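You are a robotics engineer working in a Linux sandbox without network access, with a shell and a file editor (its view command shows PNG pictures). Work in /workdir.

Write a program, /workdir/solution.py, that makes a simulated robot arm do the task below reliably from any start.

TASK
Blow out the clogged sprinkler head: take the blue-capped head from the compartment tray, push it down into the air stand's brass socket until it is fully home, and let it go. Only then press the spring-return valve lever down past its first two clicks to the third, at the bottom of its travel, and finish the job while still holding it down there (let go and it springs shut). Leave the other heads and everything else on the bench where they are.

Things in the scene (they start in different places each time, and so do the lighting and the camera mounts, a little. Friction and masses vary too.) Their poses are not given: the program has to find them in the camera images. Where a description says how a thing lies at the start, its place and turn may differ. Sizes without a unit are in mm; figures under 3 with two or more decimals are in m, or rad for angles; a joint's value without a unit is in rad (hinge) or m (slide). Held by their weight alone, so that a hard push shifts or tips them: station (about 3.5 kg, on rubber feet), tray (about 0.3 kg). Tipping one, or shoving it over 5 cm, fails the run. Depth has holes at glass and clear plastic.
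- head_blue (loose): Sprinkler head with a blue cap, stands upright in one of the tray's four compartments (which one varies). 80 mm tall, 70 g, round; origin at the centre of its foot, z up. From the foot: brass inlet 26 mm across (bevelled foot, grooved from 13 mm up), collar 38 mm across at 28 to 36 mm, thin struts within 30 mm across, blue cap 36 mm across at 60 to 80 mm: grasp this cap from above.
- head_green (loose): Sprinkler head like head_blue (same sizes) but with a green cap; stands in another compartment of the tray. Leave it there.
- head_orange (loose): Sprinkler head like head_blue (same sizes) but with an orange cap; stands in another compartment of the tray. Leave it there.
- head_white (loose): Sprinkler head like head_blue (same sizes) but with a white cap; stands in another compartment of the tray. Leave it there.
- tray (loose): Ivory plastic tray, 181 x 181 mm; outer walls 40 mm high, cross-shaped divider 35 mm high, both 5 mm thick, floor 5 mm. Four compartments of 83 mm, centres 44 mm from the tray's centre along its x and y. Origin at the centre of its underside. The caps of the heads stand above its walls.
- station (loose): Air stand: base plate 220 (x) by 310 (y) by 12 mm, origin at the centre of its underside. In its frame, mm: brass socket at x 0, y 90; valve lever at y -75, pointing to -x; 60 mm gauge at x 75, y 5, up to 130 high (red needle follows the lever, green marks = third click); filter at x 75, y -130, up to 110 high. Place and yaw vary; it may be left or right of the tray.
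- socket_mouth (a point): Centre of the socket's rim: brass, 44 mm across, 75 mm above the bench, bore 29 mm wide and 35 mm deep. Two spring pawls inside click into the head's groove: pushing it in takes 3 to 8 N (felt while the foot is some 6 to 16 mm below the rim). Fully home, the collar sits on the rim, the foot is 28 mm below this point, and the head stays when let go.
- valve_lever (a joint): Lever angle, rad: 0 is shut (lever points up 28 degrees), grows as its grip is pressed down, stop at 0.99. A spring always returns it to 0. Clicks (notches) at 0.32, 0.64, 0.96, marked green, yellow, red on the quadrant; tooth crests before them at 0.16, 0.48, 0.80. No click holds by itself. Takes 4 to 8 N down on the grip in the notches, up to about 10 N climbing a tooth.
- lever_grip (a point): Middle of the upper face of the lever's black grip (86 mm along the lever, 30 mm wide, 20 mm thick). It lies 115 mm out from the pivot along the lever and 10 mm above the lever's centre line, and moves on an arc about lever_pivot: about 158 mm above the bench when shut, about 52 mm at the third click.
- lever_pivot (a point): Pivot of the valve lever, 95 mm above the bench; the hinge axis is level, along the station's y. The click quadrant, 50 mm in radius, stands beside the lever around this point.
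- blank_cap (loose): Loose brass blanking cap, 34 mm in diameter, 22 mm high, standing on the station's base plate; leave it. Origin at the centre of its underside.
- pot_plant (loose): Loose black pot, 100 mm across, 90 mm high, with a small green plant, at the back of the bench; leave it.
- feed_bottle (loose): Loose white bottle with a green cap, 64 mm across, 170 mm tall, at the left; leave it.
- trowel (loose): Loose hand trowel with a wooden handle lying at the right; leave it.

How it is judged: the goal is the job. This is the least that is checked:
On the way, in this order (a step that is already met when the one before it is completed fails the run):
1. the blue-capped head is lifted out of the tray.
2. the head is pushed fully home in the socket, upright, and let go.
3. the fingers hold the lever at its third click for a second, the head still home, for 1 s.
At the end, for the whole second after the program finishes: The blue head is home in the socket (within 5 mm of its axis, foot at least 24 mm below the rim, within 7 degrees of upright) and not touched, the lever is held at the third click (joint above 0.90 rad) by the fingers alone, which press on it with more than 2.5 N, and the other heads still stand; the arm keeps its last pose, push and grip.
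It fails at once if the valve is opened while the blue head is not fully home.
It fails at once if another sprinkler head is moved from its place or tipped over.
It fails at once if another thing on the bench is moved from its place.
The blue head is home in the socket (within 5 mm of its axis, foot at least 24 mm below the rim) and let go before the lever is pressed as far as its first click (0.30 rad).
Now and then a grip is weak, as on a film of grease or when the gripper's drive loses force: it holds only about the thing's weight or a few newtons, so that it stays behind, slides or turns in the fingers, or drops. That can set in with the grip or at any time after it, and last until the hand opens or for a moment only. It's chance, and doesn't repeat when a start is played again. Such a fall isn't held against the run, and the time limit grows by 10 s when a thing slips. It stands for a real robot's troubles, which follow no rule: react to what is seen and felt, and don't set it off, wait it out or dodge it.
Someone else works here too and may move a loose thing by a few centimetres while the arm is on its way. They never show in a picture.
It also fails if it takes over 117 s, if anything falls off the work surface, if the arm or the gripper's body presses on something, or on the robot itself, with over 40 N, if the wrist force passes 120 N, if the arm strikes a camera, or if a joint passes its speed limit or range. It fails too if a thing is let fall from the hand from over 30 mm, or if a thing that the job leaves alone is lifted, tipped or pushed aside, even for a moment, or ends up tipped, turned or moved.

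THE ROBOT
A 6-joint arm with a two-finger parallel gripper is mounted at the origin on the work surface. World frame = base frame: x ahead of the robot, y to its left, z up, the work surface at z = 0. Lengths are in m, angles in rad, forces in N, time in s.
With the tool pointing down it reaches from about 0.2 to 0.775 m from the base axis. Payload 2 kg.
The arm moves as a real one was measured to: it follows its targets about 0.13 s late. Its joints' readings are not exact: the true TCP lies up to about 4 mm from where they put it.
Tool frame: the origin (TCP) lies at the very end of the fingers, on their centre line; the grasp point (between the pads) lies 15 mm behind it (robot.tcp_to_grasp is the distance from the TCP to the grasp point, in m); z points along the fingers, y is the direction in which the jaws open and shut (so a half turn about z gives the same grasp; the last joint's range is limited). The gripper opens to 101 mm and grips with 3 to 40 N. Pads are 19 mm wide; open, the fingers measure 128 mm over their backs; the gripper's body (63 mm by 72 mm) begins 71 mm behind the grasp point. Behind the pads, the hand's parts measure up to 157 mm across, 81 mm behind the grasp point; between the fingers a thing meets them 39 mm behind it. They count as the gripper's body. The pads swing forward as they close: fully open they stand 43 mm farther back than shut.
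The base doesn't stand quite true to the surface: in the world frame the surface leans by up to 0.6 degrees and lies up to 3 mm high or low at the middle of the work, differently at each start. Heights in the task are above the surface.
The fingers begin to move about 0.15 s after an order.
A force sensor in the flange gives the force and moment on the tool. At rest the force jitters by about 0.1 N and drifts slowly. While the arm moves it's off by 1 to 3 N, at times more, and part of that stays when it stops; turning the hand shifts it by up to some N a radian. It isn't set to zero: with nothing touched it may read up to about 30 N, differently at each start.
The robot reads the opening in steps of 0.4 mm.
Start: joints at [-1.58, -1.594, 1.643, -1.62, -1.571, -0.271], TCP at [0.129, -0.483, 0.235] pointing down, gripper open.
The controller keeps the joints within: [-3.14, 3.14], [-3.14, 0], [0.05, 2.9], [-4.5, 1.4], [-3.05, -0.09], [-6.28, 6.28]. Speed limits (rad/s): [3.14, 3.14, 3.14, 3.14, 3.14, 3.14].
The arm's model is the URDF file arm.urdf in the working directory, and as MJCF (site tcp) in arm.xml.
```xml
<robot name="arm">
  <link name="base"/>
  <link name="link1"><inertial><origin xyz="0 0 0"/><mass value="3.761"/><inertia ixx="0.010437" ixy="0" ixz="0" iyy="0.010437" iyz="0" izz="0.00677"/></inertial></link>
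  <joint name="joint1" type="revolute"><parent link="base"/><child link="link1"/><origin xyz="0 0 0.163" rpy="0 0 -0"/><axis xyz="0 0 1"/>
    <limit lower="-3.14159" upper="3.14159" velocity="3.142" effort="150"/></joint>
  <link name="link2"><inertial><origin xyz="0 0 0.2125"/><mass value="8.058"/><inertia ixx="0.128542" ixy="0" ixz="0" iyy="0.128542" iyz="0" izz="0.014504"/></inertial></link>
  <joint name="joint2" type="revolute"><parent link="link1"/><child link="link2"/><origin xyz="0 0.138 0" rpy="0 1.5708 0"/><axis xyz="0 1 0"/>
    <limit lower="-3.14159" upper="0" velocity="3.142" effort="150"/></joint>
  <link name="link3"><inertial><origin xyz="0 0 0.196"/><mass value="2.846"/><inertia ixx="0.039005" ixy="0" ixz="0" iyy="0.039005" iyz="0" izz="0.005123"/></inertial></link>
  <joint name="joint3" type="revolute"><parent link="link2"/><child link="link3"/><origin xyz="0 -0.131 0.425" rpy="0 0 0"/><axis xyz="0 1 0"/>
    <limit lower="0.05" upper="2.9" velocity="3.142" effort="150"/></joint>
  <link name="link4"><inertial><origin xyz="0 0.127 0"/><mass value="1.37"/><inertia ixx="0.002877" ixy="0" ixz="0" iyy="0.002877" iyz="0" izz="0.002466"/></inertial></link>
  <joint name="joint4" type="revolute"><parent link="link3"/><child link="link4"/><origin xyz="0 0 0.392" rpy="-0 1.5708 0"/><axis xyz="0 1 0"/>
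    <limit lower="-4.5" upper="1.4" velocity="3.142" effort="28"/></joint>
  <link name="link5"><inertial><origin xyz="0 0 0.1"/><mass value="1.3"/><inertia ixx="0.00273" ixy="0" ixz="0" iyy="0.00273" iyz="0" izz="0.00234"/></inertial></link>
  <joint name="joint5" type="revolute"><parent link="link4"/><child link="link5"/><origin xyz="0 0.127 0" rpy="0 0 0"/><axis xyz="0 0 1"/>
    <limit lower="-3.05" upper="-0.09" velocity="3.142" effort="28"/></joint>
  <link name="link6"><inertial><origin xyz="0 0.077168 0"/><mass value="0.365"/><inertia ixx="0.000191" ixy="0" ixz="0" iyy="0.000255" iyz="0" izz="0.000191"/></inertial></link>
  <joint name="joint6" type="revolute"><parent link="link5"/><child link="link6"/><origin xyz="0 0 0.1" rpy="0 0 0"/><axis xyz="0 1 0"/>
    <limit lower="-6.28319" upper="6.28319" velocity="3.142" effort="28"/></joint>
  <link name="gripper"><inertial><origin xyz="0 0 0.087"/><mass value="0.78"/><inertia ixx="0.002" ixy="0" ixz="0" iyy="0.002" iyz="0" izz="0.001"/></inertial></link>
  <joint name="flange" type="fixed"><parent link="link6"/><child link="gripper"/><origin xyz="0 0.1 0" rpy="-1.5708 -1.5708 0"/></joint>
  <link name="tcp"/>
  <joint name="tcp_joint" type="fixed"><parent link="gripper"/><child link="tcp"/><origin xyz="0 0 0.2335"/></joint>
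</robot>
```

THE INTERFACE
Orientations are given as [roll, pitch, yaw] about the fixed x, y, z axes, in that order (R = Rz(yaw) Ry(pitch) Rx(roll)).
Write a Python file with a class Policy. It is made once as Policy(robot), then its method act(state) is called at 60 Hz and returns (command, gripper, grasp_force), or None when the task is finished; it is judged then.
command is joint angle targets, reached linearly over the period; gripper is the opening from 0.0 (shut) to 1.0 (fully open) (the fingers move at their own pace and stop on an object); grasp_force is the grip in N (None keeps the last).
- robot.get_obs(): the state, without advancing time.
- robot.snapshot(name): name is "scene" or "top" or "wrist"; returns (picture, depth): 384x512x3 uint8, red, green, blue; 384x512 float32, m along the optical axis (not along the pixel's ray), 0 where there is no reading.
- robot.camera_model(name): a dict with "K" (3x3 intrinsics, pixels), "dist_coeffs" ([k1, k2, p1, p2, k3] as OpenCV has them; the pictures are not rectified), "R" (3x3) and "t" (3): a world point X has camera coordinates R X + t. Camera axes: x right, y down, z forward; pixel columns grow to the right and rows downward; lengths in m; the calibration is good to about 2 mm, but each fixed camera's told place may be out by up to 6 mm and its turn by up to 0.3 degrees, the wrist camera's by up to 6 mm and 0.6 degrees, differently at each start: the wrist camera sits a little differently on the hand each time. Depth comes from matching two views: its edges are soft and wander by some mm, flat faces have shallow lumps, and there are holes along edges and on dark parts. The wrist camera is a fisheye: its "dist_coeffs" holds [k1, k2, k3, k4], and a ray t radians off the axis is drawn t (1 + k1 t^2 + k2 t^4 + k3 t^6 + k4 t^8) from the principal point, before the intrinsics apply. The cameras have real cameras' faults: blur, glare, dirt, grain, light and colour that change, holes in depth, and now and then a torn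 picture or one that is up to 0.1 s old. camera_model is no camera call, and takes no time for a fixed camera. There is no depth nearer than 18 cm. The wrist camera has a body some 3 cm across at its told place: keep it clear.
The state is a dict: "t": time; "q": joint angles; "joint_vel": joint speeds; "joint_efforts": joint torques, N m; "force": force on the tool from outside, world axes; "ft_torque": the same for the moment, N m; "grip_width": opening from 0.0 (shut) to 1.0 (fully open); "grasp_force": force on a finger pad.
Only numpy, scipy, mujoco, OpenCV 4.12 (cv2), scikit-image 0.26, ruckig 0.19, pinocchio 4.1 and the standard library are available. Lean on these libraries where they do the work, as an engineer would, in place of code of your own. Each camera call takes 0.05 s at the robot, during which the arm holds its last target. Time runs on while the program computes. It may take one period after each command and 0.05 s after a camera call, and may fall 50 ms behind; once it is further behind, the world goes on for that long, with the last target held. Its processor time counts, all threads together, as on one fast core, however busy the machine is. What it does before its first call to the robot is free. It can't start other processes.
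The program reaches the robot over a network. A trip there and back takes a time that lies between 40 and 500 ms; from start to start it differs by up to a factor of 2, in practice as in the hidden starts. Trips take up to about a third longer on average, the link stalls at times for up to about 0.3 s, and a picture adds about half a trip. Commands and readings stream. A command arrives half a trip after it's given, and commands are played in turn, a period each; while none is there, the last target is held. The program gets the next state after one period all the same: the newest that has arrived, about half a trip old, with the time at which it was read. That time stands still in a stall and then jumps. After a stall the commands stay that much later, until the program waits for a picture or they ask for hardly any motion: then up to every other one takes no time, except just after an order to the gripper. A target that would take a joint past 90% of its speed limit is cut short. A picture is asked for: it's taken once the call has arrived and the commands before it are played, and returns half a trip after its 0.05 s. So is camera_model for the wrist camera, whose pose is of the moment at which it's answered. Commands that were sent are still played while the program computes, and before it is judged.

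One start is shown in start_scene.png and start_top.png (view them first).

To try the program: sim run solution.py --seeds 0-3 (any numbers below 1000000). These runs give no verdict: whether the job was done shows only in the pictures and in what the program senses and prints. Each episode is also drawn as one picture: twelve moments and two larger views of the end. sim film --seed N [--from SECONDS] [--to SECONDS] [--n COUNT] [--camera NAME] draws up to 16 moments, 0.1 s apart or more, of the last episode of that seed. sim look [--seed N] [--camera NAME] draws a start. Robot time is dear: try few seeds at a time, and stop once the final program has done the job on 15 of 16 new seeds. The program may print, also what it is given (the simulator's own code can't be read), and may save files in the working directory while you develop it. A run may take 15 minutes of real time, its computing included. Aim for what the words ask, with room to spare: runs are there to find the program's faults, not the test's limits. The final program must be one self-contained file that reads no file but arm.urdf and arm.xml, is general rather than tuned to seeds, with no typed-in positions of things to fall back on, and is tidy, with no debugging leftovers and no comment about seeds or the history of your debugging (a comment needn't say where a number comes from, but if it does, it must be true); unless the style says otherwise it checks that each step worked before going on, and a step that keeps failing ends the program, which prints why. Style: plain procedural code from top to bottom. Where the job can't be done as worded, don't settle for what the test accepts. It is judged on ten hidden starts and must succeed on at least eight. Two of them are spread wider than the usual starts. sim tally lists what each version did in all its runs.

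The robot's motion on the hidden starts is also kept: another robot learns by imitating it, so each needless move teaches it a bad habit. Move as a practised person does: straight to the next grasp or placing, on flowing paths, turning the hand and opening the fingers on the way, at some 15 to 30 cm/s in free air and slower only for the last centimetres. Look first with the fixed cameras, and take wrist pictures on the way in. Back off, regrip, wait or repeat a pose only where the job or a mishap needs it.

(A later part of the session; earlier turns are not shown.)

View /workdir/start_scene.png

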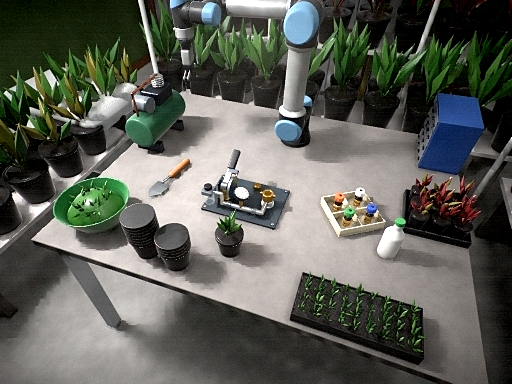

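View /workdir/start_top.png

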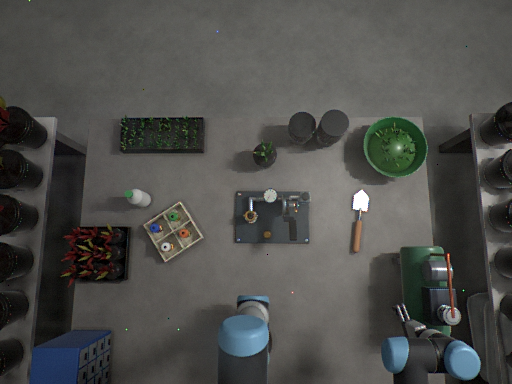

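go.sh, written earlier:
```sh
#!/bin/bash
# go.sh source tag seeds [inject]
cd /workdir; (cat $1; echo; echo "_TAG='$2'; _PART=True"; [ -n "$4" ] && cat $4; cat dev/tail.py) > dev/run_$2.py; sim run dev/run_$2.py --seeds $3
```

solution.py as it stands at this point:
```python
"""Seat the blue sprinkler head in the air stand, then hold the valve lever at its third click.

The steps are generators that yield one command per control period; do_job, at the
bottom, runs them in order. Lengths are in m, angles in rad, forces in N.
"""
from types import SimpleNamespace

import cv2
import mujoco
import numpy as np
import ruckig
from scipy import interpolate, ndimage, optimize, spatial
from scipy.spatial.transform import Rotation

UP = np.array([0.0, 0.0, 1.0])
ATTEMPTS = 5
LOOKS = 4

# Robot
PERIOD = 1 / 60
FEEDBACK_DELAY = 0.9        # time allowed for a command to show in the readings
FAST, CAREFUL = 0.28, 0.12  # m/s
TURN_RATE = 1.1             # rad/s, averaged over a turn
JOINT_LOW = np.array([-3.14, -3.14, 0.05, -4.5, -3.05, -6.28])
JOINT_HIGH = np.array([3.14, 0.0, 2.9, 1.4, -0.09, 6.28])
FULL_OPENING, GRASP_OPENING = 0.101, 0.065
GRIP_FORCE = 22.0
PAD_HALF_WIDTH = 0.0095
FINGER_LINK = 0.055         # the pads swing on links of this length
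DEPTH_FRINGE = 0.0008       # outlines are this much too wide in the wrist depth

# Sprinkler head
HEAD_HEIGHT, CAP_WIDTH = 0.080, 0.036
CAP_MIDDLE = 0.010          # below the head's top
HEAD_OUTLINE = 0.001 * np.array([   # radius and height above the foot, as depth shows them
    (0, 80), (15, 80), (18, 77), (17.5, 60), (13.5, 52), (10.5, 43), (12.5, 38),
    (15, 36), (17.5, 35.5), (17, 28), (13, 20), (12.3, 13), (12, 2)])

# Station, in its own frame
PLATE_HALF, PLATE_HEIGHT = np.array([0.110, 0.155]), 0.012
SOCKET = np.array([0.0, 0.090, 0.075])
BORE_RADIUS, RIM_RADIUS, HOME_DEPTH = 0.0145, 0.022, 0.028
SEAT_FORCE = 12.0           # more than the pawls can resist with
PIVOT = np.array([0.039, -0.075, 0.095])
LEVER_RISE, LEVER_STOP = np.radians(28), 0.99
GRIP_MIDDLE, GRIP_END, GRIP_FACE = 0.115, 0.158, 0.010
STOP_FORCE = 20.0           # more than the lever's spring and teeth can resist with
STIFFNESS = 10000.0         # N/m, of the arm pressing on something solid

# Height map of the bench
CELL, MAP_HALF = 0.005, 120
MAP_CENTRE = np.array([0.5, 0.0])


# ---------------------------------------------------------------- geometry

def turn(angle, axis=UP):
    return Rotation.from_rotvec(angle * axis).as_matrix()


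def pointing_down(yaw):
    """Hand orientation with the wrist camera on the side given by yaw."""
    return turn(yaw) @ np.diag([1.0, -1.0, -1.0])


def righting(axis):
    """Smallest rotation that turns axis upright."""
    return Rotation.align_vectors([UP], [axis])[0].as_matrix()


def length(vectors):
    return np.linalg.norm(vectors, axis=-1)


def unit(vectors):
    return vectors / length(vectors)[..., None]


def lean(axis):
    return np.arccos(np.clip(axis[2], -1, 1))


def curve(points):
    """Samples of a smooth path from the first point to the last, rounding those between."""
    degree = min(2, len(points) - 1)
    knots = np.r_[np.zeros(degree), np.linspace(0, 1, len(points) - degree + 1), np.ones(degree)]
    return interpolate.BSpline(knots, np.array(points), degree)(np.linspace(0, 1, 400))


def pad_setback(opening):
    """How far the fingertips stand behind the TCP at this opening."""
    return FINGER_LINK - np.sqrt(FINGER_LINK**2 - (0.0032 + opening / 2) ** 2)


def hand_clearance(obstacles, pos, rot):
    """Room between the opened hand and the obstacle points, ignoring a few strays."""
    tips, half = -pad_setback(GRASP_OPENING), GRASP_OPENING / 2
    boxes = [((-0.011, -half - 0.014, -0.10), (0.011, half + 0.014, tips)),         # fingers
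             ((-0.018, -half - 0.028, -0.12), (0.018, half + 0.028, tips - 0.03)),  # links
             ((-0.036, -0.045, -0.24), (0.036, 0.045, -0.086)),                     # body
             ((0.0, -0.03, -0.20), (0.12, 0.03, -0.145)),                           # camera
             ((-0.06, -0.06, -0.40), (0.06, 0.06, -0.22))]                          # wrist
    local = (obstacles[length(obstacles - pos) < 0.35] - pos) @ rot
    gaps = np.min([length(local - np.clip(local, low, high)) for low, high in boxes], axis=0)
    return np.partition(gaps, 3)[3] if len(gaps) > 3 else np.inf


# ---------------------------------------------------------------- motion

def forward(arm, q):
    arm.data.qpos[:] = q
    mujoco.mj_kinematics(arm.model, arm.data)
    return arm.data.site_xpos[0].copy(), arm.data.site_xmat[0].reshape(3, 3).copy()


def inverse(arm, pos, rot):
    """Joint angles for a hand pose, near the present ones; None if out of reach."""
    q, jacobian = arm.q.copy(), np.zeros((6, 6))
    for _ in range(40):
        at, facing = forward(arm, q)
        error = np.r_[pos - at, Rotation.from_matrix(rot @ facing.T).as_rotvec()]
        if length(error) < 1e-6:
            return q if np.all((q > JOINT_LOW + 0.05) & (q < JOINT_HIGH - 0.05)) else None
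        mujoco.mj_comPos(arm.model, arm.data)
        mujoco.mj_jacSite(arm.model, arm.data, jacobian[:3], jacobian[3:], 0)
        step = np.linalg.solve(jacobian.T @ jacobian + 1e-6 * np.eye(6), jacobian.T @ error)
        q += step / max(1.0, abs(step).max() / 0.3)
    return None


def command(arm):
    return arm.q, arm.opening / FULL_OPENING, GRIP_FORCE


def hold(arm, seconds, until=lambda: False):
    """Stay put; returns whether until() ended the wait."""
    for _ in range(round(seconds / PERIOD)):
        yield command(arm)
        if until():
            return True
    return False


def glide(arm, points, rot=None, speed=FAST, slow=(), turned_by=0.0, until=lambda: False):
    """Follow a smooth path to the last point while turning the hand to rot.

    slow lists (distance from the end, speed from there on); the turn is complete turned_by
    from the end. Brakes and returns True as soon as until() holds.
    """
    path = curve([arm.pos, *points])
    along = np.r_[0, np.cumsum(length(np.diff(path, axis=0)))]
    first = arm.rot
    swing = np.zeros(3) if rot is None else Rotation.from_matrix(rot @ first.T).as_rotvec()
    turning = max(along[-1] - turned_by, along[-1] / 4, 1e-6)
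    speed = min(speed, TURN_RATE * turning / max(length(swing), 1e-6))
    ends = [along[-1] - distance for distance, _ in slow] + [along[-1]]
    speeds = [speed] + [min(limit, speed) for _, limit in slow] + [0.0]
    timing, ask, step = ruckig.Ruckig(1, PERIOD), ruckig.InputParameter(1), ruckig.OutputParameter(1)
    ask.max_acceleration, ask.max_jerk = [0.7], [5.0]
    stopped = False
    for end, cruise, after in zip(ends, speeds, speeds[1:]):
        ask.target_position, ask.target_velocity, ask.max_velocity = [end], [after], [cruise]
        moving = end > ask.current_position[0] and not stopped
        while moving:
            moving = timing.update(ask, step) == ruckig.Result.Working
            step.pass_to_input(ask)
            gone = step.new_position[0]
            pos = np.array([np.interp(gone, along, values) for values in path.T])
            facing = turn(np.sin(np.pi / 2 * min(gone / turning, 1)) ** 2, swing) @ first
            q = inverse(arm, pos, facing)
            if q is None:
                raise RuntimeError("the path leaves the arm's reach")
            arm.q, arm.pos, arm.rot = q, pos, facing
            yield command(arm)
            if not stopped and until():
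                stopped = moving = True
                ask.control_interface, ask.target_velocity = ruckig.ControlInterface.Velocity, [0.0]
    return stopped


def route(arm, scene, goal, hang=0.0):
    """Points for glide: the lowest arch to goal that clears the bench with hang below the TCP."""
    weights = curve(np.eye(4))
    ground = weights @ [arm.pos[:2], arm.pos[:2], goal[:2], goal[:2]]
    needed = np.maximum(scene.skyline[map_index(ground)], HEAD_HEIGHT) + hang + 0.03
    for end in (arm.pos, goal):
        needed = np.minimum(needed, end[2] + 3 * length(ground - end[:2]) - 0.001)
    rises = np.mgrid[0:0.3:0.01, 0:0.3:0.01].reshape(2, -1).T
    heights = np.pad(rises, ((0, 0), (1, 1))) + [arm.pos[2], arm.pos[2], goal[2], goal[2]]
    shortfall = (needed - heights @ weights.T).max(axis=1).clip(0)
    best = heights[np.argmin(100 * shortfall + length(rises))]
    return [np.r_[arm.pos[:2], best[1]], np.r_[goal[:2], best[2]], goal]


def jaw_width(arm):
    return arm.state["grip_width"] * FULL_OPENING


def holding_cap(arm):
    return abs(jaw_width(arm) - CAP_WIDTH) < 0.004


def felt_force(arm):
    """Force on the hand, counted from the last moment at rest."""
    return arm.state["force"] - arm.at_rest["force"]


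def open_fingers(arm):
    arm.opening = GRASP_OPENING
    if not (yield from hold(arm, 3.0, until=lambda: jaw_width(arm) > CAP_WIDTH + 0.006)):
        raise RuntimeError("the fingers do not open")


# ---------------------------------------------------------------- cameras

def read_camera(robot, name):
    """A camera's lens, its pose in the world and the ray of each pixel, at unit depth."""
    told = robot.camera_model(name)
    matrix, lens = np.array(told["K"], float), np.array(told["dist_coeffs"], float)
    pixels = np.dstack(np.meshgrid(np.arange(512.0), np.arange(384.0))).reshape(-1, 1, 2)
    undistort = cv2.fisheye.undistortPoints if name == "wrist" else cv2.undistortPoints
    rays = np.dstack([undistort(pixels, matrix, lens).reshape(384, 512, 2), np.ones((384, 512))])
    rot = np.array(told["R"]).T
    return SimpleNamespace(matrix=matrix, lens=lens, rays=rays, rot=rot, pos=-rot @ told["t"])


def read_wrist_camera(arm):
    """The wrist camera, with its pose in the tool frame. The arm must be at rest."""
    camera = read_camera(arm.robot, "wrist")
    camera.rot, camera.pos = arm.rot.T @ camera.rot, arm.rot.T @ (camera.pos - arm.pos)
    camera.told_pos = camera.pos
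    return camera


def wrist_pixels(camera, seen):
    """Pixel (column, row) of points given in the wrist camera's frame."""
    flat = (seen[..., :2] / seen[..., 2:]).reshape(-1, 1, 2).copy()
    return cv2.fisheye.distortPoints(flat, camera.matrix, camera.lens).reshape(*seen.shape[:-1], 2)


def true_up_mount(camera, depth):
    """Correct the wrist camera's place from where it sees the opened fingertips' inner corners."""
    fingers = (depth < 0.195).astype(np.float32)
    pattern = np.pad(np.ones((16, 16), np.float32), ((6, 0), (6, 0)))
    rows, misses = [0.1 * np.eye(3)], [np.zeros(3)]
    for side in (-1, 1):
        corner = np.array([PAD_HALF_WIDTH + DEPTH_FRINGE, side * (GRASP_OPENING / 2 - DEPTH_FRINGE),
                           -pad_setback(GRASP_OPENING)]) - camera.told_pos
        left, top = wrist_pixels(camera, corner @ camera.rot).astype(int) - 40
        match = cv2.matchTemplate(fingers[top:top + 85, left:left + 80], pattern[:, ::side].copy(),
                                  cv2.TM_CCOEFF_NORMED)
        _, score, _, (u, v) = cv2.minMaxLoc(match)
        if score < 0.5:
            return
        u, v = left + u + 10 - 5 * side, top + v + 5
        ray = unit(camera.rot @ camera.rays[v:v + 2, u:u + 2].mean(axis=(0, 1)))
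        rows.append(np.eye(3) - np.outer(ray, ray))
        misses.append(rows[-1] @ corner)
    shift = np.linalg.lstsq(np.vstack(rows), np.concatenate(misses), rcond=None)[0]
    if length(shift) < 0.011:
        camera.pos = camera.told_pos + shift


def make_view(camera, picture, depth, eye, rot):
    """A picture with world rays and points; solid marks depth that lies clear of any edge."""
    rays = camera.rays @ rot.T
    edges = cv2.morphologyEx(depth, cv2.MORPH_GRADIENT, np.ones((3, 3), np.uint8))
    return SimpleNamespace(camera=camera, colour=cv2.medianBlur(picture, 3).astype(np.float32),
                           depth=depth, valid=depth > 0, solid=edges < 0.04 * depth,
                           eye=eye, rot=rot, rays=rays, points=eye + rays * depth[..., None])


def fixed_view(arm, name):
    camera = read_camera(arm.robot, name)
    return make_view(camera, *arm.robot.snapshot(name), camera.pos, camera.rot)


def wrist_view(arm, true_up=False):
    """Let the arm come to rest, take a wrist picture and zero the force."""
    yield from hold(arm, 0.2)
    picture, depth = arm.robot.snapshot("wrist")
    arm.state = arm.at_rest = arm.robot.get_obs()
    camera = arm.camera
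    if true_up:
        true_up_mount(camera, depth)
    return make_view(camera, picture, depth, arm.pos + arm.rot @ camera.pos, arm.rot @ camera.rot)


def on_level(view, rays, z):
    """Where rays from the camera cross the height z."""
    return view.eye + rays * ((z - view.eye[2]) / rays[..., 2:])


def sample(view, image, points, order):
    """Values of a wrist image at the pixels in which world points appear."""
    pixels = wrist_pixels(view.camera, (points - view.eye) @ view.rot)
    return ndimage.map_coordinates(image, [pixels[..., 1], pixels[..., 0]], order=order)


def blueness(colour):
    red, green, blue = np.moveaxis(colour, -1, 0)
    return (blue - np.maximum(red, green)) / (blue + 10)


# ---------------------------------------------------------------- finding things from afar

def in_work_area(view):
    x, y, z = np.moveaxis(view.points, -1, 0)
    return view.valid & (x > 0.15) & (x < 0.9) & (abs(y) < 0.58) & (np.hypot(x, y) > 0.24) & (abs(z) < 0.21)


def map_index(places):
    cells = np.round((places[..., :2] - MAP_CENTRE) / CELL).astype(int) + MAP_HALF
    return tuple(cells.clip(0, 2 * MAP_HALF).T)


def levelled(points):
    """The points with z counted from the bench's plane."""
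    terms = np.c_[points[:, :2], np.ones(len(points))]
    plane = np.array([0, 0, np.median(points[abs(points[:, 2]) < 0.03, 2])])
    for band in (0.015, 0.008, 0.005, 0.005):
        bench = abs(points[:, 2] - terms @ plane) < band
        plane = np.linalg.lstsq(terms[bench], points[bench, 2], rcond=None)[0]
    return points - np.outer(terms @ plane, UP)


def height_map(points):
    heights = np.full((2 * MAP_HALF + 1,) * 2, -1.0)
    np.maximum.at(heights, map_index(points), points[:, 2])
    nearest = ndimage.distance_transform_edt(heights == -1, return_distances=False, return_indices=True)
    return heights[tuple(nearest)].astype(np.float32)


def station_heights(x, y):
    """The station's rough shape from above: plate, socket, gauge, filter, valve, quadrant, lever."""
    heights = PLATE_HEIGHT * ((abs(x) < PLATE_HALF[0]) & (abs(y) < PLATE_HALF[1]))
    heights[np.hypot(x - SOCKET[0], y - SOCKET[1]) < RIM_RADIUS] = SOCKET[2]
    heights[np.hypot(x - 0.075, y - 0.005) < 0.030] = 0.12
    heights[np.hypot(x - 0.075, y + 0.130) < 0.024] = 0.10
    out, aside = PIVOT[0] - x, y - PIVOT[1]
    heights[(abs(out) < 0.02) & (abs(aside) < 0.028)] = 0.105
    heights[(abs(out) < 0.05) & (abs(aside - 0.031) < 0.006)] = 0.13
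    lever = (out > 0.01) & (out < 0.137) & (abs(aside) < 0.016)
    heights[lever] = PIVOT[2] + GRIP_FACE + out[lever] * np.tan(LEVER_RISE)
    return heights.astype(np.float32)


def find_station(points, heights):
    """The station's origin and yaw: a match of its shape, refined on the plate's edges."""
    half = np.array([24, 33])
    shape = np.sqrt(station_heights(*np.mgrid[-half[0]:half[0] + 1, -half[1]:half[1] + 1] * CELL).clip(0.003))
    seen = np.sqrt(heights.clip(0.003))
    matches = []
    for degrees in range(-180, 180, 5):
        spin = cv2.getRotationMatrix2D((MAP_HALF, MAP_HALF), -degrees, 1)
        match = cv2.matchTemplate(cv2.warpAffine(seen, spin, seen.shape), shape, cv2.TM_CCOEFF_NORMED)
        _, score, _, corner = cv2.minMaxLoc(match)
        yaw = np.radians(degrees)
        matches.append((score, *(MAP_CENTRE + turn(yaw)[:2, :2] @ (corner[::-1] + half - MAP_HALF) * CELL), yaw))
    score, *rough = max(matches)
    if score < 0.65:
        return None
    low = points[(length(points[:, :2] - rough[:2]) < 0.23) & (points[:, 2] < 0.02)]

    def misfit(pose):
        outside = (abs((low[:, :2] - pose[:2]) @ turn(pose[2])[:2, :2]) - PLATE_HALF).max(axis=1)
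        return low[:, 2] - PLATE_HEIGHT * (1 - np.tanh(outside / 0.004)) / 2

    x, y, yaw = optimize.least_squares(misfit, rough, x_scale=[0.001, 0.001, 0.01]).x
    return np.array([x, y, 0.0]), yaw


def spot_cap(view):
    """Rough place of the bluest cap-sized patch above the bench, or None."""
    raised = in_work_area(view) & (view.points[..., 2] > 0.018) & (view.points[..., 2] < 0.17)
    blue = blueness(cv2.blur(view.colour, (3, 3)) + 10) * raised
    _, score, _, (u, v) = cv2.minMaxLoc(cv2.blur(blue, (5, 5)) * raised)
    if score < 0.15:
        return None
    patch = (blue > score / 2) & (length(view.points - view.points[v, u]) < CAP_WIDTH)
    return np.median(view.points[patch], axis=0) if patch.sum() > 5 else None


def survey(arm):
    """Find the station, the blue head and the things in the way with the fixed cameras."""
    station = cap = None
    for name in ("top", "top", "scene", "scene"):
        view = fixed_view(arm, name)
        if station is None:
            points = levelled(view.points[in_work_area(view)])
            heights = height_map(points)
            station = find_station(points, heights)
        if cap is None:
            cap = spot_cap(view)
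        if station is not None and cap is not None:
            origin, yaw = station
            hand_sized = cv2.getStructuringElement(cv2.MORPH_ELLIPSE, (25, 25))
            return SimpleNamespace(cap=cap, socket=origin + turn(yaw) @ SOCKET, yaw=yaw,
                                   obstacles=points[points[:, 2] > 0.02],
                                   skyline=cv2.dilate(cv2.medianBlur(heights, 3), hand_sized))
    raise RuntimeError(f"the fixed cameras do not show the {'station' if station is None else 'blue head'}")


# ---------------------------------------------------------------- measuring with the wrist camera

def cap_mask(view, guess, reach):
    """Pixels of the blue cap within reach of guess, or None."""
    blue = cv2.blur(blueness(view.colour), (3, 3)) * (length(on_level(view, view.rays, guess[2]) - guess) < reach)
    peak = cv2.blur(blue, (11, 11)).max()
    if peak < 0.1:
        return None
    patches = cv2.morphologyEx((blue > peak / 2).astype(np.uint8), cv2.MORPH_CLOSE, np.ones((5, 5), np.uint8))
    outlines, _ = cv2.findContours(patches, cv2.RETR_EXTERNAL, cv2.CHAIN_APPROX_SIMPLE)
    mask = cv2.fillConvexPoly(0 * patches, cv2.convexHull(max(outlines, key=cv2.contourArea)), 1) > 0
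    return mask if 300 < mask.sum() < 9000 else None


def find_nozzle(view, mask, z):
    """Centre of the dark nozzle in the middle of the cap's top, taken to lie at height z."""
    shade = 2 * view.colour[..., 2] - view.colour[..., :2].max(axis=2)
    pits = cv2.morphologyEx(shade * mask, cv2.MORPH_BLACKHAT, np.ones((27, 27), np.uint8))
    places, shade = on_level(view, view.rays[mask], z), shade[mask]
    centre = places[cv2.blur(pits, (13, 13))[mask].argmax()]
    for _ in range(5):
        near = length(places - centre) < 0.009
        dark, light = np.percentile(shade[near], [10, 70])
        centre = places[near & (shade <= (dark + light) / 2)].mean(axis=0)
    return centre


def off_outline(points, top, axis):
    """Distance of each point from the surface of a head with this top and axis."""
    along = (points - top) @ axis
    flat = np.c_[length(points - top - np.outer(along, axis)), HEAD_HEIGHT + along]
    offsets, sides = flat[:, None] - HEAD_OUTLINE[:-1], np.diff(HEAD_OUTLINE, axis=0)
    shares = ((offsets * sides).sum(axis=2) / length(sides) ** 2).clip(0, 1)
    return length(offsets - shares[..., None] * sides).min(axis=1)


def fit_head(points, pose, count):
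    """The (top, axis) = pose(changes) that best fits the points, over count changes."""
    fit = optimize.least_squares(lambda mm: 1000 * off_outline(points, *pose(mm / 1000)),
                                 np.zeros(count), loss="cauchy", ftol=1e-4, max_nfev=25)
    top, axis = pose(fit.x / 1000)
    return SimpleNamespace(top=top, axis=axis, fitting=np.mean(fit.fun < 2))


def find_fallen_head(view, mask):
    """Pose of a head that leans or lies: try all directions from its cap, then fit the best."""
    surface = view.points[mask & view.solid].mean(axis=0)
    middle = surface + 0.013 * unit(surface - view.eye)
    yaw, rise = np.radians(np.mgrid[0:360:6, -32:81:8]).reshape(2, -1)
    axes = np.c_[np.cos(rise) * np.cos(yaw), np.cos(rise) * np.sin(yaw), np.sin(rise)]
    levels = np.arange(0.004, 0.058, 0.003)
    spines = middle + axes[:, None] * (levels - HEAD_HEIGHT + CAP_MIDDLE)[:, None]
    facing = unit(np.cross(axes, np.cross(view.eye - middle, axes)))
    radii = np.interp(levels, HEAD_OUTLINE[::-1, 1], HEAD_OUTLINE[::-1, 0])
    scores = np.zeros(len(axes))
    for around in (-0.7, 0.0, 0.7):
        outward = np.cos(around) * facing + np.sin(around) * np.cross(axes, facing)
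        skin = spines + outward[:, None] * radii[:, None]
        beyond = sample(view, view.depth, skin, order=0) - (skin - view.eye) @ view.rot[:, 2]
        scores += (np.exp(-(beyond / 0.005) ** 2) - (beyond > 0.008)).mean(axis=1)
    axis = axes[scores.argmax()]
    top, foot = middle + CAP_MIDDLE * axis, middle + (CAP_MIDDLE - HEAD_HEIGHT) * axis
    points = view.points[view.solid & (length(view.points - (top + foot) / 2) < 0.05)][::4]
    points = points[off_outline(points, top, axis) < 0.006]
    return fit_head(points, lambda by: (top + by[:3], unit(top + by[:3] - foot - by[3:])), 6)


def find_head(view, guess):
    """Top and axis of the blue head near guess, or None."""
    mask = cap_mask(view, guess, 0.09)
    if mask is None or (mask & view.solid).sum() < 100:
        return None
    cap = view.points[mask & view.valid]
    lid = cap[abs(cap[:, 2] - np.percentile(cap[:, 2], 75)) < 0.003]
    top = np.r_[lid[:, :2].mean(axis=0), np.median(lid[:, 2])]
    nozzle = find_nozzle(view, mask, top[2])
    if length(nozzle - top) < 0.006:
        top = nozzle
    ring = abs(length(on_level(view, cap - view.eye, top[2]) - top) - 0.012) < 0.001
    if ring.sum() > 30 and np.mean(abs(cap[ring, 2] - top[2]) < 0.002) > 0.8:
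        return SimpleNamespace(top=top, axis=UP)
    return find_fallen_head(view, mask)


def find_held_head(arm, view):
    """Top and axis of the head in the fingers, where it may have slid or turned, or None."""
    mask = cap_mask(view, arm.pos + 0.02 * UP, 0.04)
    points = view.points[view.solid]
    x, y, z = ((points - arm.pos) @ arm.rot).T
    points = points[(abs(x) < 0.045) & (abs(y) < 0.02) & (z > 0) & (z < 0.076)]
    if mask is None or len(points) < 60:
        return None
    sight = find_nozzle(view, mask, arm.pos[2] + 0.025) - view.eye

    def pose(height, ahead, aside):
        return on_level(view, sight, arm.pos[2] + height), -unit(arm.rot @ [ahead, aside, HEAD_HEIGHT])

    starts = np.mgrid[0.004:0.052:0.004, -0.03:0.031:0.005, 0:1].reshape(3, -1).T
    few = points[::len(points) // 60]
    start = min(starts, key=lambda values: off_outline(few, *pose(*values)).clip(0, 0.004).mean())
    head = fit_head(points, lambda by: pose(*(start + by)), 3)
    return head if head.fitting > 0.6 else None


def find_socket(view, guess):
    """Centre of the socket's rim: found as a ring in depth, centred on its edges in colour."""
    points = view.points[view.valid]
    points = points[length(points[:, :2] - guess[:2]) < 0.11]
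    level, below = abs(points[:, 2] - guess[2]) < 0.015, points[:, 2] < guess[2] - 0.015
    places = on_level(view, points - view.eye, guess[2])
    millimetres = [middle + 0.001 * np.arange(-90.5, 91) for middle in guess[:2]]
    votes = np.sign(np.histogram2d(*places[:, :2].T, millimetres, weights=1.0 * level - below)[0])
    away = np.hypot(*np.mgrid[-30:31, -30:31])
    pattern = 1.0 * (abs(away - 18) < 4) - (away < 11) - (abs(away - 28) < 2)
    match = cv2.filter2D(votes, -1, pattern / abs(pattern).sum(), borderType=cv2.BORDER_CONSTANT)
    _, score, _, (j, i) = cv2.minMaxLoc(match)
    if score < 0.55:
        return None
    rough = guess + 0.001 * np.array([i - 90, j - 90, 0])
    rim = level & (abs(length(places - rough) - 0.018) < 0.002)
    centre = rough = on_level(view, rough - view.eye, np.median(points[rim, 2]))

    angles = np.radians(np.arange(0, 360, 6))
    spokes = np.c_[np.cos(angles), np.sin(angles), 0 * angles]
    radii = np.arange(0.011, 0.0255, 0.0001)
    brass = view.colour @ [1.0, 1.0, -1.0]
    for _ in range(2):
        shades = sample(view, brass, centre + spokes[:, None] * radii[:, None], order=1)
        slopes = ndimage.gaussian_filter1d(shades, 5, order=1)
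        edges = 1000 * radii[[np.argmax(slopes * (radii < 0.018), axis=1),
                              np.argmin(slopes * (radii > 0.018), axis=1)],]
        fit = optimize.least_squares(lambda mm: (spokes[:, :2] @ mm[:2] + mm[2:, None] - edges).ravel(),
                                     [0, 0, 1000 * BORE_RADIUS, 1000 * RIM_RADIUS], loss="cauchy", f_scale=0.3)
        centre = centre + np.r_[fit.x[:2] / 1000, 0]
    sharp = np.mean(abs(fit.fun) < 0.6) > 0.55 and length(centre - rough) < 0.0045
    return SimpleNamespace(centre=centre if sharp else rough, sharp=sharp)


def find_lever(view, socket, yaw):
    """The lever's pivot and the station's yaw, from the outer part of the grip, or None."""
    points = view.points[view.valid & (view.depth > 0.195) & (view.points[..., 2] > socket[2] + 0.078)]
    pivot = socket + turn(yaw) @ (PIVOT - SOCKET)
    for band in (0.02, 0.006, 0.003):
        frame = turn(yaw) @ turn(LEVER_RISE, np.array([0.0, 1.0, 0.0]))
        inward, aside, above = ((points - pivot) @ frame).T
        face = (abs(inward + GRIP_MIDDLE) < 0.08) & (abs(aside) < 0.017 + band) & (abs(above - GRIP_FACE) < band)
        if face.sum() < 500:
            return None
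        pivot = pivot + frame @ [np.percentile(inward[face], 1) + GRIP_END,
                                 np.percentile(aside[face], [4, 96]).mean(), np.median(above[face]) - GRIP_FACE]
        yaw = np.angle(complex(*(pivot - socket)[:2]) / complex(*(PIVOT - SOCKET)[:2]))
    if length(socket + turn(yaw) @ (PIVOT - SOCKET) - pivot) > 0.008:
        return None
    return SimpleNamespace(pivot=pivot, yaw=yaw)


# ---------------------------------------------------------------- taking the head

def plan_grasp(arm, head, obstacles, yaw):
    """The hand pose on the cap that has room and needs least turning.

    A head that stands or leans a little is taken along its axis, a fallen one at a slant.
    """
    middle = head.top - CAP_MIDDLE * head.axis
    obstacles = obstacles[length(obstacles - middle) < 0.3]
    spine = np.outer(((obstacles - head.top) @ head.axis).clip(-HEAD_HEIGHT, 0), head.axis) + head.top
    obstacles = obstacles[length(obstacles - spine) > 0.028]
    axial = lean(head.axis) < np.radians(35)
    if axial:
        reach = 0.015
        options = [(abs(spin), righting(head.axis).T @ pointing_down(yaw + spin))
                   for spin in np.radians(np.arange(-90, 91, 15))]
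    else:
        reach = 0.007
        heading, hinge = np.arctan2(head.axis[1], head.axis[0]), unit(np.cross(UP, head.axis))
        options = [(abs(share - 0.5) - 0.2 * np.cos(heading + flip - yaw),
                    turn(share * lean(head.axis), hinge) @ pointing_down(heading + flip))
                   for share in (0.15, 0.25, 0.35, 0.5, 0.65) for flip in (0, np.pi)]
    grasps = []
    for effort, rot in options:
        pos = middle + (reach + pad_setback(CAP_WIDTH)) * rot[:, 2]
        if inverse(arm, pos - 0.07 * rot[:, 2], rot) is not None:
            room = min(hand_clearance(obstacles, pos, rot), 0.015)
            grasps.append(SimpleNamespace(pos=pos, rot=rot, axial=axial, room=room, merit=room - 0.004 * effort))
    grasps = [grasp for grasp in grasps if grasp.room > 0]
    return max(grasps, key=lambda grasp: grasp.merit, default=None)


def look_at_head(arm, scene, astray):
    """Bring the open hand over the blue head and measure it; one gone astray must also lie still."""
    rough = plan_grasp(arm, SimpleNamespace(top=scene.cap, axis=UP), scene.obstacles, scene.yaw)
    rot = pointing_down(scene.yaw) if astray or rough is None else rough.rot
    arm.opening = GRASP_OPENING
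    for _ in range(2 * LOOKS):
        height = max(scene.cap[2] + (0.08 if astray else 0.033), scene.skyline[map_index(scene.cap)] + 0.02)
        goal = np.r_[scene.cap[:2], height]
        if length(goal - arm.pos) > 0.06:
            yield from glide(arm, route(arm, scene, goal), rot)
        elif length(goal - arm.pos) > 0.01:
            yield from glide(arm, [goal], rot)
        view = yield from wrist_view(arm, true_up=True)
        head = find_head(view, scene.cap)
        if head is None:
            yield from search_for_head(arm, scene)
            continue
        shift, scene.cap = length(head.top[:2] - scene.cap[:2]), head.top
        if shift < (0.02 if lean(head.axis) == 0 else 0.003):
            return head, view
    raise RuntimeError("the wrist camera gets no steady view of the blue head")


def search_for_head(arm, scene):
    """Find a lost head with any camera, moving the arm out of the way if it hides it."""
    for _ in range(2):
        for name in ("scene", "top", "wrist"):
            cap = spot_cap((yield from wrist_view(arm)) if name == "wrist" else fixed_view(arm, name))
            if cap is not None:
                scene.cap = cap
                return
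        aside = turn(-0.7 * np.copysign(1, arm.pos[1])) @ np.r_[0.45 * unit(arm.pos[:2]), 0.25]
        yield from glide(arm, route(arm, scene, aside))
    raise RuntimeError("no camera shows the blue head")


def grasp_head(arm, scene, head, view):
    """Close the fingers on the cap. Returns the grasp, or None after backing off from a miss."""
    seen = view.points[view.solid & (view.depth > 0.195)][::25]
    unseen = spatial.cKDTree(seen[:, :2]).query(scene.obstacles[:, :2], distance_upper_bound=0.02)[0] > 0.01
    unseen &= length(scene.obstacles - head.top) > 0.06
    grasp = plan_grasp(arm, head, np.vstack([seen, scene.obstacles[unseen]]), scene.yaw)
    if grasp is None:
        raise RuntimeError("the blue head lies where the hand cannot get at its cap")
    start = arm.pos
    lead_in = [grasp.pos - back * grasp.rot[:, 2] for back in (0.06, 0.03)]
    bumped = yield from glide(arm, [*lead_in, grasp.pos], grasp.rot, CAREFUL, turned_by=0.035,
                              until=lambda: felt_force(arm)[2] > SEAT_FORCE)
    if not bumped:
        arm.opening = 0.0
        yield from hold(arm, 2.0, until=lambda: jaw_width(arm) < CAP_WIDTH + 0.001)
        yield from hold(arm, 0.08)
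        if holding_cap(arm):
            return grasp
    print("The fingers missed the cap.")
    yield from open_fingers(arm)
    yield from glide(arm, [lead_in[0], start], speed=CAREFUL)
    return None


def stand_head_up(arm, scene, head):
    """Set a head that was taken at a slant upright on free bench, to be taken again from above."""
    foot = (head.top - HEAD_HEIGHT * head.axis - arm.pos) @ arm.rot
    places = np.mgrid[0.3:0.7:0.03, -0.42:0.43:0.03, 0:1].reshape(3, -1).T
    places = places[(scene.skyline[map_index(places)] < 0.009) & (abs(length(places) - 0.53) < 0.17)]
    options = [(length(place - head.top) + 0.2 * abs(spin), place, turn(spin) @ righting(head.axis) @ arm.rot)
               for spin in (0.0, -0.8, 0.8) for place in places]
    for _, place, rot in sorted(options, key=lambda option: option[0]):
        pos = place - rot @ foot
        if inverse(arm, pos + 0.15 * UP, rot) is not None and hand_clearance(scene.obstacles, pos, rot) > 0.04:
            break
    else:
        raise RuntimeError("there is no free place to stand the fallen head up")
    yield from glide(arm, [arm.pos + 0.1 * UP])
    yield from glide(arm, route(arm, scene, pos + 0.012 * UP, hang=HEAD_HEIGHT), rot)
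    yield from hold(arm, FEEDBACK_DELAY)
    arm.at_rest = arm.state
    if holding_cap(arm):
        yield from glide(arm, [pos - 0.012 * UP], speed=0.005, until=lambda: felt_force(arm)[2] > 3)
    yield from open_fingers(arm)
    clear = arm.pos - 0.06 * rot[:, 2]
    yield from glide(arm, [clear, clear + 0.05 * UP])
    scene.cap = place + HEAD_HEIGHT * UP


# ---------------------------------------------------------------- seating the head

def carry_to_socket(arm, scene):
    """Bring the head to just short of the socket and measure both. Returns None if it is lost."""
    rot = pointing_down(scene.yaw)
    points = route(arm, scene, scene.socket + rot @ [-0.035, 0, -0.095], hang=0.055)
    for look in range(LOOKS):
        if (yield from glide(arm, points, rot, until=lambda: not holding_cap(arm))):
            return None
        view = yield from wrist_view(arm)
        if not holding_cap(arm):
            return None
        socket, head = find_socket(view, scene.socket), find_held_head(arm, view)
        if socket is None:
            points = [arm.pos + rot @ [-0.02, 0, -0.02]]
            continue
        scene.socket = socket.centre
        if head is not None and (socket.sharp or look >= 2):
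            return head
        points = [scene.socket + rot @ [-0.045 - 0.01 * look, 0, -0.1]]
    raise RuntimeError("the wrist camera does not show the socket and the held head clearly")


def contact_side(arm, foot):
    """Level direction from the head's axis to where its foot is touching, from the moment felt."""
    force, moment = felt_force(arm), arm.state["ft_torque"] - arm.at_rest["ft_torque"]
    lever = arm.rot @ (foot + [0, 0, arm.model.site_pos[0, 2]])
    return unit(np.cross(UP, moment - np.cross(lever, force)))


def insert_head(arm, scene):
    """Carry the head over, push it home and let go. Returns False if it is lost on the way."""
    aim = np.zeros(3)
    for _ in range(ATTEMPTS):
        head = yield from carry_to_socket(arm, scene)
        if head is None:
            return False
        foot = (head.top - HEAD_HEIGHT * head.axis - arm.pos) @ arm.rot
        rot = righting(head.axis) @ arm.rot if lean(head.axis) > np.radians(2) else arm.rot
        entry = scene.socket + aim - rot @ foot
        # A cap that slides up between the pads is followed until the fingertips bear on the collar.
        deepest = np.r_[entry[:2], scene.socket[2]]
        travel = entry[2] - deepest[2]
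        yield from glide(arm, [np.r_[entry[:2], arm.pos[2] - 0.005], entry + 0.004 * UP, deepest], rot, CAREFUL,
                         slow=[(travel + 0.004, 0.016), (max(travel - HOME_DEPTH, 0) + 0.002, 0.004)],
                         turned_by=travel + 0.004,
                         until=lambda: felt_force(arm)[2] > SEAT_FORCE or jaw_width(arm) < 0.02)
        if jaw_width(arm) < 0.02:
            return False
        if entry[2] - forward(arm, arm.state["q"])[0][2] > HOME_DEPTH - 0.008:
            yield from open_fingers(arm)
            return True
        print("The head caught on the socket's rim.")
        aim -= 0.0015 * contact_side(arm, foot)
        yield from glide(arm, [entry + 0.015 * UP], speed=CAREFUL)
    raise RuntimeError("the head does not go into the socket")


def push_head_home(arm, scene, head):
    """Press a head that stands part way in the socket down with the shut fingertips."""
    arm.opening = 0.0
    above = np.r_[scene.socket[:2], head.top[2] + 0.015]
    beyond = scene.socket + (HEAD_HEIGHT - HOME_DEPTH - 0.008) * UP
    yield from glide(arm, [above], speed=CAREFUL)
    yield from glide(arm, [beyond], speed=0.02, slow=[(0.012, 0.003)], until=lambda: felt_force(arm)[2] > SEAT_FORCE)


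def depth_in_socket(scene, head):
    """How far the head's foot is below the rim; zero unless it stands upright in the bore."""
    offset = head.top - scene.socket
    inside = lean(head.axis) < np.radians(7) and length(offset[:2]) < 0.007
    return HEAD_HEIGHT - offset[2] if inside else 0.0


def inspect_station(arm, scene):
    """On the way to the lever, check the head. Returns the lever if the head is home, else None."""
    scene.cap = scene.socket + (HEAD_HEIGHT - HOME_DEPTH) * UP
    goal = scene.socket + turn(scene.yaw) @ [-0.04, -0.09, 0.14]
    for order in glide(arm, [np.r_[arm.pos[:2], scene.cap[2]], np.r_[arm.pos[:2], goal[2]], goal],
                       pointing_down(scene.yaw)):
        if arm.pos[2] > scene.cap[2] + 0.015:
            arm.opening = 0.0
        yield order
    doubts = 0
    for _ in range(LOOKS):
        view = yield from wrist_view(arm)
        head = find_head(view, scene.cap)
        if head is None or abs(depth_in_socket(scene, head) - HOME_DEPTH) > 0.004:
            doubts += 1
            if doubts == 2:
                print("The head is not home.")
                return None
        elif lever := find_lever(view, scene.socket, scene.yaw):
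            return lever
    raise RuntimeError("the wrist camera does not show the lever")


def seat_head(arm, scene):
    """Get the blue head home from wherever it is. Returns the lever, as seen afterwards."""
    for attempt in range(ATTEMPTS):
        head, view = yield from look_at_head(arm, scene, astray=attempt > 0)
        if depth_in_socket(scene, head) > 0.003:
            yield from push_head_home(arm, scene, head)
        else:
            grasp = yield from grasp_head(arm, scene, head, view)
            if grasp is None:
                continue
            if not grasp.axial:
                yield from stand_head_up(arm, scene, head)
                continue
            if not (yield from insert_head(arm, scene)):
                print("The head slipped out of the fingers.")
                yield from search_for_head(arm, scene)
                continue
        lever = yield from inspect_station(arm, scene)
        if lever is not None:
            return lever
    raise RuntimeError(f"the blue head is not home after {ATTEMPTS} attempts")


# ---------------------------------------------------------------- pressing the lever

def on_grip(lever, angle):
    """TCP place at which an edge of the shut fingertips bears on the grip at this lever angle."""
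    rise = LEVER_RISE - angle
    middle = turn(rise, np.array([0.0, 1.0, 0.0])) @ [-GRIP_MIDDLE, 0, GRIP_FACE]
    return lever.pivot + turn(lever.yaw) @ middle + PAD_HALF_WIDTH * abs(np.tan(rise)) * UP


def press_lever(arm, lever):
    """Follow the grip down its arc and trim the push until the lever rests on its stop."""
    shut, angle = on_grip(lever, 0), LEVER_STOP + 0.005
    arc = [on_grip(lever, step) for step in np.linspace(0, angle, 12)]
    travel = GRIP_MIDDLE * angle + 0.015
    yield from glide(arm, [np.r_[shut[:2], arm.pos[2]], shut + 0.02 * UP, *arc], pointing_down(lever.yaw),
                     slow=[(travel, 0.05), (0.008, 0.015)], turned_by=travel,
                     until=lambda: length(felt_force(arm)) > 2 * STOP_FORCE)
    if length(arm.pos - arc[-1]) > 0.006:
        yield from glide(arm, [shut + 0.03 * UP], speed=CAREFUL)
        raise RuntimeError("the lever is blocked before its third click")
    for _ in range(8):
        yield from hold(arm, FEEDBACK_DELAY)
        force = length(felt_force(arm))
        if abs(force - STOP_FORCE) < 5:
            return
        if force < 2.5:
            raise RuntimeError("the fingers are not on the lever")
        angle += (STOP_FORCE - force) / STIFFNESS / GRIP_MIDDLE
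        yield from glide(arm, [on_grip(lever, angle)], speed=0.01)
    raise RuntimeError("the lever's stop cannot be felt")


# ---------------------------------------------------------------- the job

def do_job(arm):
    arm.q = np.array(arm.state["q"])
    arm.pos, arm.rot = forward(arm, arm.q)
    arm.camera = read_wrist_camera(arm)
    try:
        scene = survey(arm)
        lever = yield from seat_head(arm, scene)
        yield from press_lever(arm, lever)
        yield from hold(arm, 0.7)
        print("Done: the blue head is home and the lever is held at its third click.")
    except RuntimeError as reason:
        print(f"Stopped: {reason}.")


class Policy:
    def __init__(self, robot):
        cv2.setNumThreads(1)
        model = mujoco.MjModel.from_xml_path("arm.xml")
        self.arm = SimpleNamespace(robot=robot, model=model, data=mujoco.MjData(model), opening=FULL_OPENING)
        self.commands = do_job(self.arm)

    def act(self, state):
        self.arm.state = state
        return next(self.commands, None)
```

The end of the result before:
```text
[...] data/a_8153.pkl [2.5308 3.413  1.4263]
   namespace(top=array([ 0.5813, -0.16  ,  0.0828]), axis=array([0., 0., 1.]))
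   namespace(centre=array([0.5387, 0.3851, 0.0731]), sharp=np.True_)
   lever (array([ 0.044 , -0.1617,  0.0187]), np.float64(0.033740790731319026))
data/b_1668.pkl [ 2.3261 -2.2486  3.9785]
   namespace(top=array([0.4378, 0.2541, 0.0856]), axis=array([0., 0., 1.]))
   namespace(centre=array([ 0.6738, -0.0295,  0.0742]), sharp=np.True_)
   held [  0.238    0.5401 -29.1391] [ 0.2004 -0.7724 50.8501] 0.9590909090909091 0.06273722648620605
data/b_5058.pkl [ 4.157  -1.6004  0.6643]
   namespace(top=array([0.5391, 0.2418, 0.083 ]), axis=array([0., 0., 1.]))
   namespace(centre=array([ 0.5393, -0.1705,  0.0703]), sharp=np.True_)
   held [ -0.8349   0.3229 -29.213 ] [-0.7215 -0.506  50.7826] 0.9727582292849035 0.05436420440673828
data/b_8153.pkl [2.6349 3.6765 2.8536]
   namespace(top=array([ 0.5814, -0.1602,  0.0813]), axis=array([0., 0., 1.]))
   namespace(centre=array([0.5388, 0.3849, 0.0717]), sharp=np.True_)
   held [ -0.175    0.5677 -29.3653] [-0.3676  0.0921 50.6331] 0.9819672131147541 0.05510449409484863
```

```bash
cd /workdir; python3 - <<'E'
s=open('solution.py').read()
s=s.replace("GRIP_MIDDLE, GRIP_END, GRIP_FACE = 0.115, 0.158, 0.010\n","GRIP_MIDDLE, GRIP_FACE = 0.115, 0.010\nGRIP_END = 0.154            # where the flat of the grip's upper face ends in depth\n")
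s=s.replace("    blue = blueness(cv2.blur(view.colour, (3, 3)) + 10) * raised\n","""    bench = np.median(view.colour[view.valid & (abs(view.points[..., 2]) < 0.018)], axis=0) + 10
    blue = blueness(cv2.blur(view.colour, (3, 3)) * bench.mean() / bench + 0.3 * bench.mean()) * raised
""")
s=s.replace("if score < 0.65:","if score < 0.62:").replace("if score < 0.15:","if score < 0.12:")
open('solution.py','w').write(s)
E
python3 dev/t1.py | head -16 | sed 's/.*)) //'; cat > dev/trace.py <<'E'
np.set_printoptions(precision=1,suppress=True)
def _wrap(name,fmt):
    f=globals()[name]
    def g(*a,**k):
        r=f(*a,**k); print(' ',name, fmt(r,*a) if r is not None else None); return r
    globals()[name]=g
_wrap('survey',lambda r,a:(r.cap*1000,r.socket*1000,round(np.degrees(r.yaw))))
_wrap('find_head',lambda r,v,g:((r.top-g)*1000,round(np.degrees(lean(r.axis))),getattr(r,'fitting','')))
_wrap('find_socket',lambda r,v,g:((r.centre-g)*1000,bool(r.sharp)))
_wrap('find_held_head',lambda h,arm,v:((h.top-arm.pos)@arm.rot*1000,(h.top-.08*h.axis-arm.pos)@arm.rot*1000,round(float(h.fitting),2)))
_wrap('find_lever',lambda l,v,s,y:((l.pivot-s)@turn(y)-(PIVOT-SOCKET))*1000)
_wrap('plan_grasp',lambda g,a,h,o,y:(round(g.room*1000),round(np.degrees(np.arctan2(g.rot[1,0],g.rot[0,0])-y)),round(np.degrees(lean(-g.rot[:,2])))))
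_wrap('contact_side',lambda r,a,f:r)
_pl=press_lever
def press_lever(arm,l):
    yield from _pl(arm,l)
    p=(forward(arm,arm.state['q'])[0]-l.pivot)@turn(l.yaw)
    print('  end force',round(float(length(felt_force(arm))),1),'pad',round(arm.state['grasp_force'],1),'mm above modelled stop',round(float(p@[-np.sin(.5013),0,np.cos(.5013)])*1000-14.6,1))
E
sed -i 's#\[ -n "$4" \]#cat dev/trace.py; [ -n "$4" ]#; s#--seeds $3#--seeds $3 | sed "s/array//g; s/(forces smoothed.*limit)//"#' dev/go.sh; dev/go.sh solution.py c 1,3-7
```

```text
0.79/0.55 [ 0.4742 -0.3098  0.0825] 0.34/0.14 0.14s
0.73/0.50 [ 0.4849 -0.302   0.0778] 0.38/0.07 0.11s
0.79/0.52 [ 0.5731 -0.1517  0.0778] 0.34/0.10 0.10s
0.75/0.50 [ 0.587  -0.1599  0.0748] 0.34/0.06 0.11s
0.81/0.52 [0.4424 0.2508 0.0891] 0.21/0.10 0.10s
0.68/0.46 [0.4458 0.252  0.0921] 0.28/0.08 0.10s
0.79/0.53 [0.5467 0.2383 0.0905] 0.35/0.08 0.11s
0.69/0.49 [0.5458 0.245  0.0778] 0.34/0.04 0.11s
0.82/0.53 [0.6426 0.152  0.0808] 0.33/0.09 0.11s
0.70/0.49 [0.6528 0.1547 0.0907] 0.25/0.05 0.10s
0.84/0.51 [ 0.635  -0.1937  0.0807] 0.34/0.08 0.11s
0.73/0.48 [ 0.6471 -0.1924  0.0822] 0.36/0.09 0.11s
0.82/0.56 [0.4541 0.2524 0.0872] 0.36/0.14 0.12s
0.65/0.50 [0.4729 0.2575 0.0879] 0.16/0.06 0.11s
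0.81/0.53 [ 0.5257 -0.1456  0.0792] 0.37/0.12 0.10s
0.75/0.49 [ 0.5342 -0.1361  0.0839] 0.41/0.07 0.11s
seed 1: ran (24.97 s, 0.28 s of it while the program computed)
  peaks : {'wrist_N': 37.74, 'joint_speed': 0.19}
  printed:
      survey (([ 573.1, -151.6,   78.1]), ([535.5, 392.5,  75. ]), 13)
      plan_grasp (15, 0, 0)
      find_head (([ 7. , -8.1,  2.4]), 0, '')
      plan_grasp (15, 0, 0)
      find_socket (([ 1.9, -6.9, -4.3]), True)
      find_held_head (([ -0.5,  -0.3, -29.2]), ([-0.4,  0.2, 50.8]), 0.98)
      find_head (([ 0.3, -1.2,  1. ]), 0, '')
      find_lever [ 1.8 -0.2  0.9]
      end force 16.8 pad 8.0 mm above modelled stop 1.6
    Done: the blue head is home and the lever is held at its third click.
    log data/c_8153.pkl
seed 3: ran (24.39 s, 0.28 s of it while the program computed)
  peaks : {'wrist_N': 30.27, 'joint_speed': 0.27}
  printed:
      survey (([ 474.2, -310.4,   82.4]), ([444.9, 399.3,  75. ]), 2)
      plan_grasp (15, 0, 0)
      find_head (([ 3. ,  4.1, -2.9]), 0, '')
      plan_grasp (15, 0, 0)
      find_socket (([-1.7,  9. , -3.4]), True)
      find_held_head (([ -0.1,   0. , -29.2]), ([ 1.9, -0.3, 50.7]), 0.93)
      find_head (([-2.3, -1.1,  0.9]), 0, '')
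      find_lever [-0.5 -1.3 -0.9]
      end force 16.1 pad 7.4 mm above modelled stop -0.9
    Done: the blue head is home and the lever is held at its third click.
    log data/c_3059.pkl
seed 4: ran (23.32 s, 0.31 s of it while the program computed)
  peaks : {'wrist_N': 25.92, 'joint_speed': 0.22}
  printed:
      survey (([642.6, 151.3,  81. ]), ([ 581.1, -112.8,   75. ]), -12)
      plan_grasp (15, 0, 0)
      find_head (([4.7, 6.6, 3.2]), 0, '')
      plan_grasp (15, 0, 0)
      find_socket (([5.3, 4.9, 1.1]), True)
      find_held_head (([  0. ,  -0.8, -29.5]), ([-0.2, -0.1, 50.5]), 0.94)
      find_head (([ 0.3, -0.1,  0.6]), 0, '')
      find_lever [3.1 1.5 0.9]
      end force 24.4 pad 11.5 mm above modelled stop 0.3
    Done: the blue head is home and the lever is held at its third click.
    log data/c_2622.pkl
seed 5: ran (24.19 s, 0.28 s of it while the program computed)
  peaks : {'wrist_N': 28.21, 'joint_speed': 0.2}
  printed:
      survey (([ 635.3, -193.7,   79.9]), ([608.5, 210. ,  75. ]), -6)
      plan_grasp (15, 0, 0)
      find_head (([ 6.2,  1.1, -1.1]), 0, '')
      plan_grasp (15, 0, 0)
      find_socket (([-0.4,  4.1, -2.6]), True)
      find_held_head (([  0.2,   0.6, -29.4]), ([-0.8, -0.9, 50.6]), 0.95)
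      find_head (([ 0.8, -1.4,  0.5]), 0, '')
      find_lever [ 1.1 -1.4 -0.7]
      end force 18.0 pad 8.6 mm above modelled stop 0.8
    Done: the blue head is home and the lever is held at its third click.
    log data/c_4422.pkl
seed 6: ran (24.07 s, 0.26 s of it while the program computed)
  peaks : {'wrist_N': 41.27, 'joint_speed': 0.29}
  printed:
      survey (([454.2, 251.6,  87.1]), ([449.9, -50.3,  75. ]), -3)
      plan_grasp (15, 0, 0)
      find_head (([4.2, 8.7, 2. ]), 0, '')
      plan_grasp (15, 0, 0)
      find_socket (([3.3, 7.2, 3.8]), True)
      find_held_head (([  0. ,   0.2, -29.1]), ([-0.2, -0. , 50.9]), 0.9)
      find_head (([ 1.3, -0.2,  0.7]), 0, '')
      find_lever [2.  0.7 0.7]
      end force 16.5 pad 5.4 mm above modelled stop -0.2
    Done: the blue head is home and the lever is held at its third click.
    log data/c_6075.pkl
seed 7: ran (27.12 s, 0.28 s of it while the program computed)
  peaks : {'wrist_N': 39.14, 'joint_speed': 0.21}
  printed:
      survey (([ 525.1, -145.2,   79.9]), ([615.7, 314.3,  75. ]), -8)
      plan_grasp (15, 0, 0)
      find_head (([ 1.5,  2.4, -0.4]), 0, '')
      plan_grasp (15, 0, 0)
      find_socket (([-3. ,  5.5, -1.2]), True)
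      find_held_head (([  0.1,   0.3, -29.2]), ([ 0.6, -0.3, 50.7]), 0.99)
      find_head (([-1.5, -0.8,  0.4]), 0, '')
      find_lever [ 2.1 -0.6 -1. ]
      end force 17.5 pad 8.6 mm above modelled stop 1.9
    Done: the blue head is home and the lever is held at its third click.
    log data/c_8064.pkl
seed 1 drawn, picture: /workdir/pics/film_21_1.png
seed 3 drawn, picture: /workdir/pics/film_21_3.png
seed 4 drawn, picture: /workdir/pics/film_21_4.png
seed 5 drawn, picture: /workdir/pics/film_21_5.png
seed 6 drawn, picture: /workdir/pics/film_21_6.png
seed 7 drawn, picture: /workdir/pics/film_21_7.png
6 run
```

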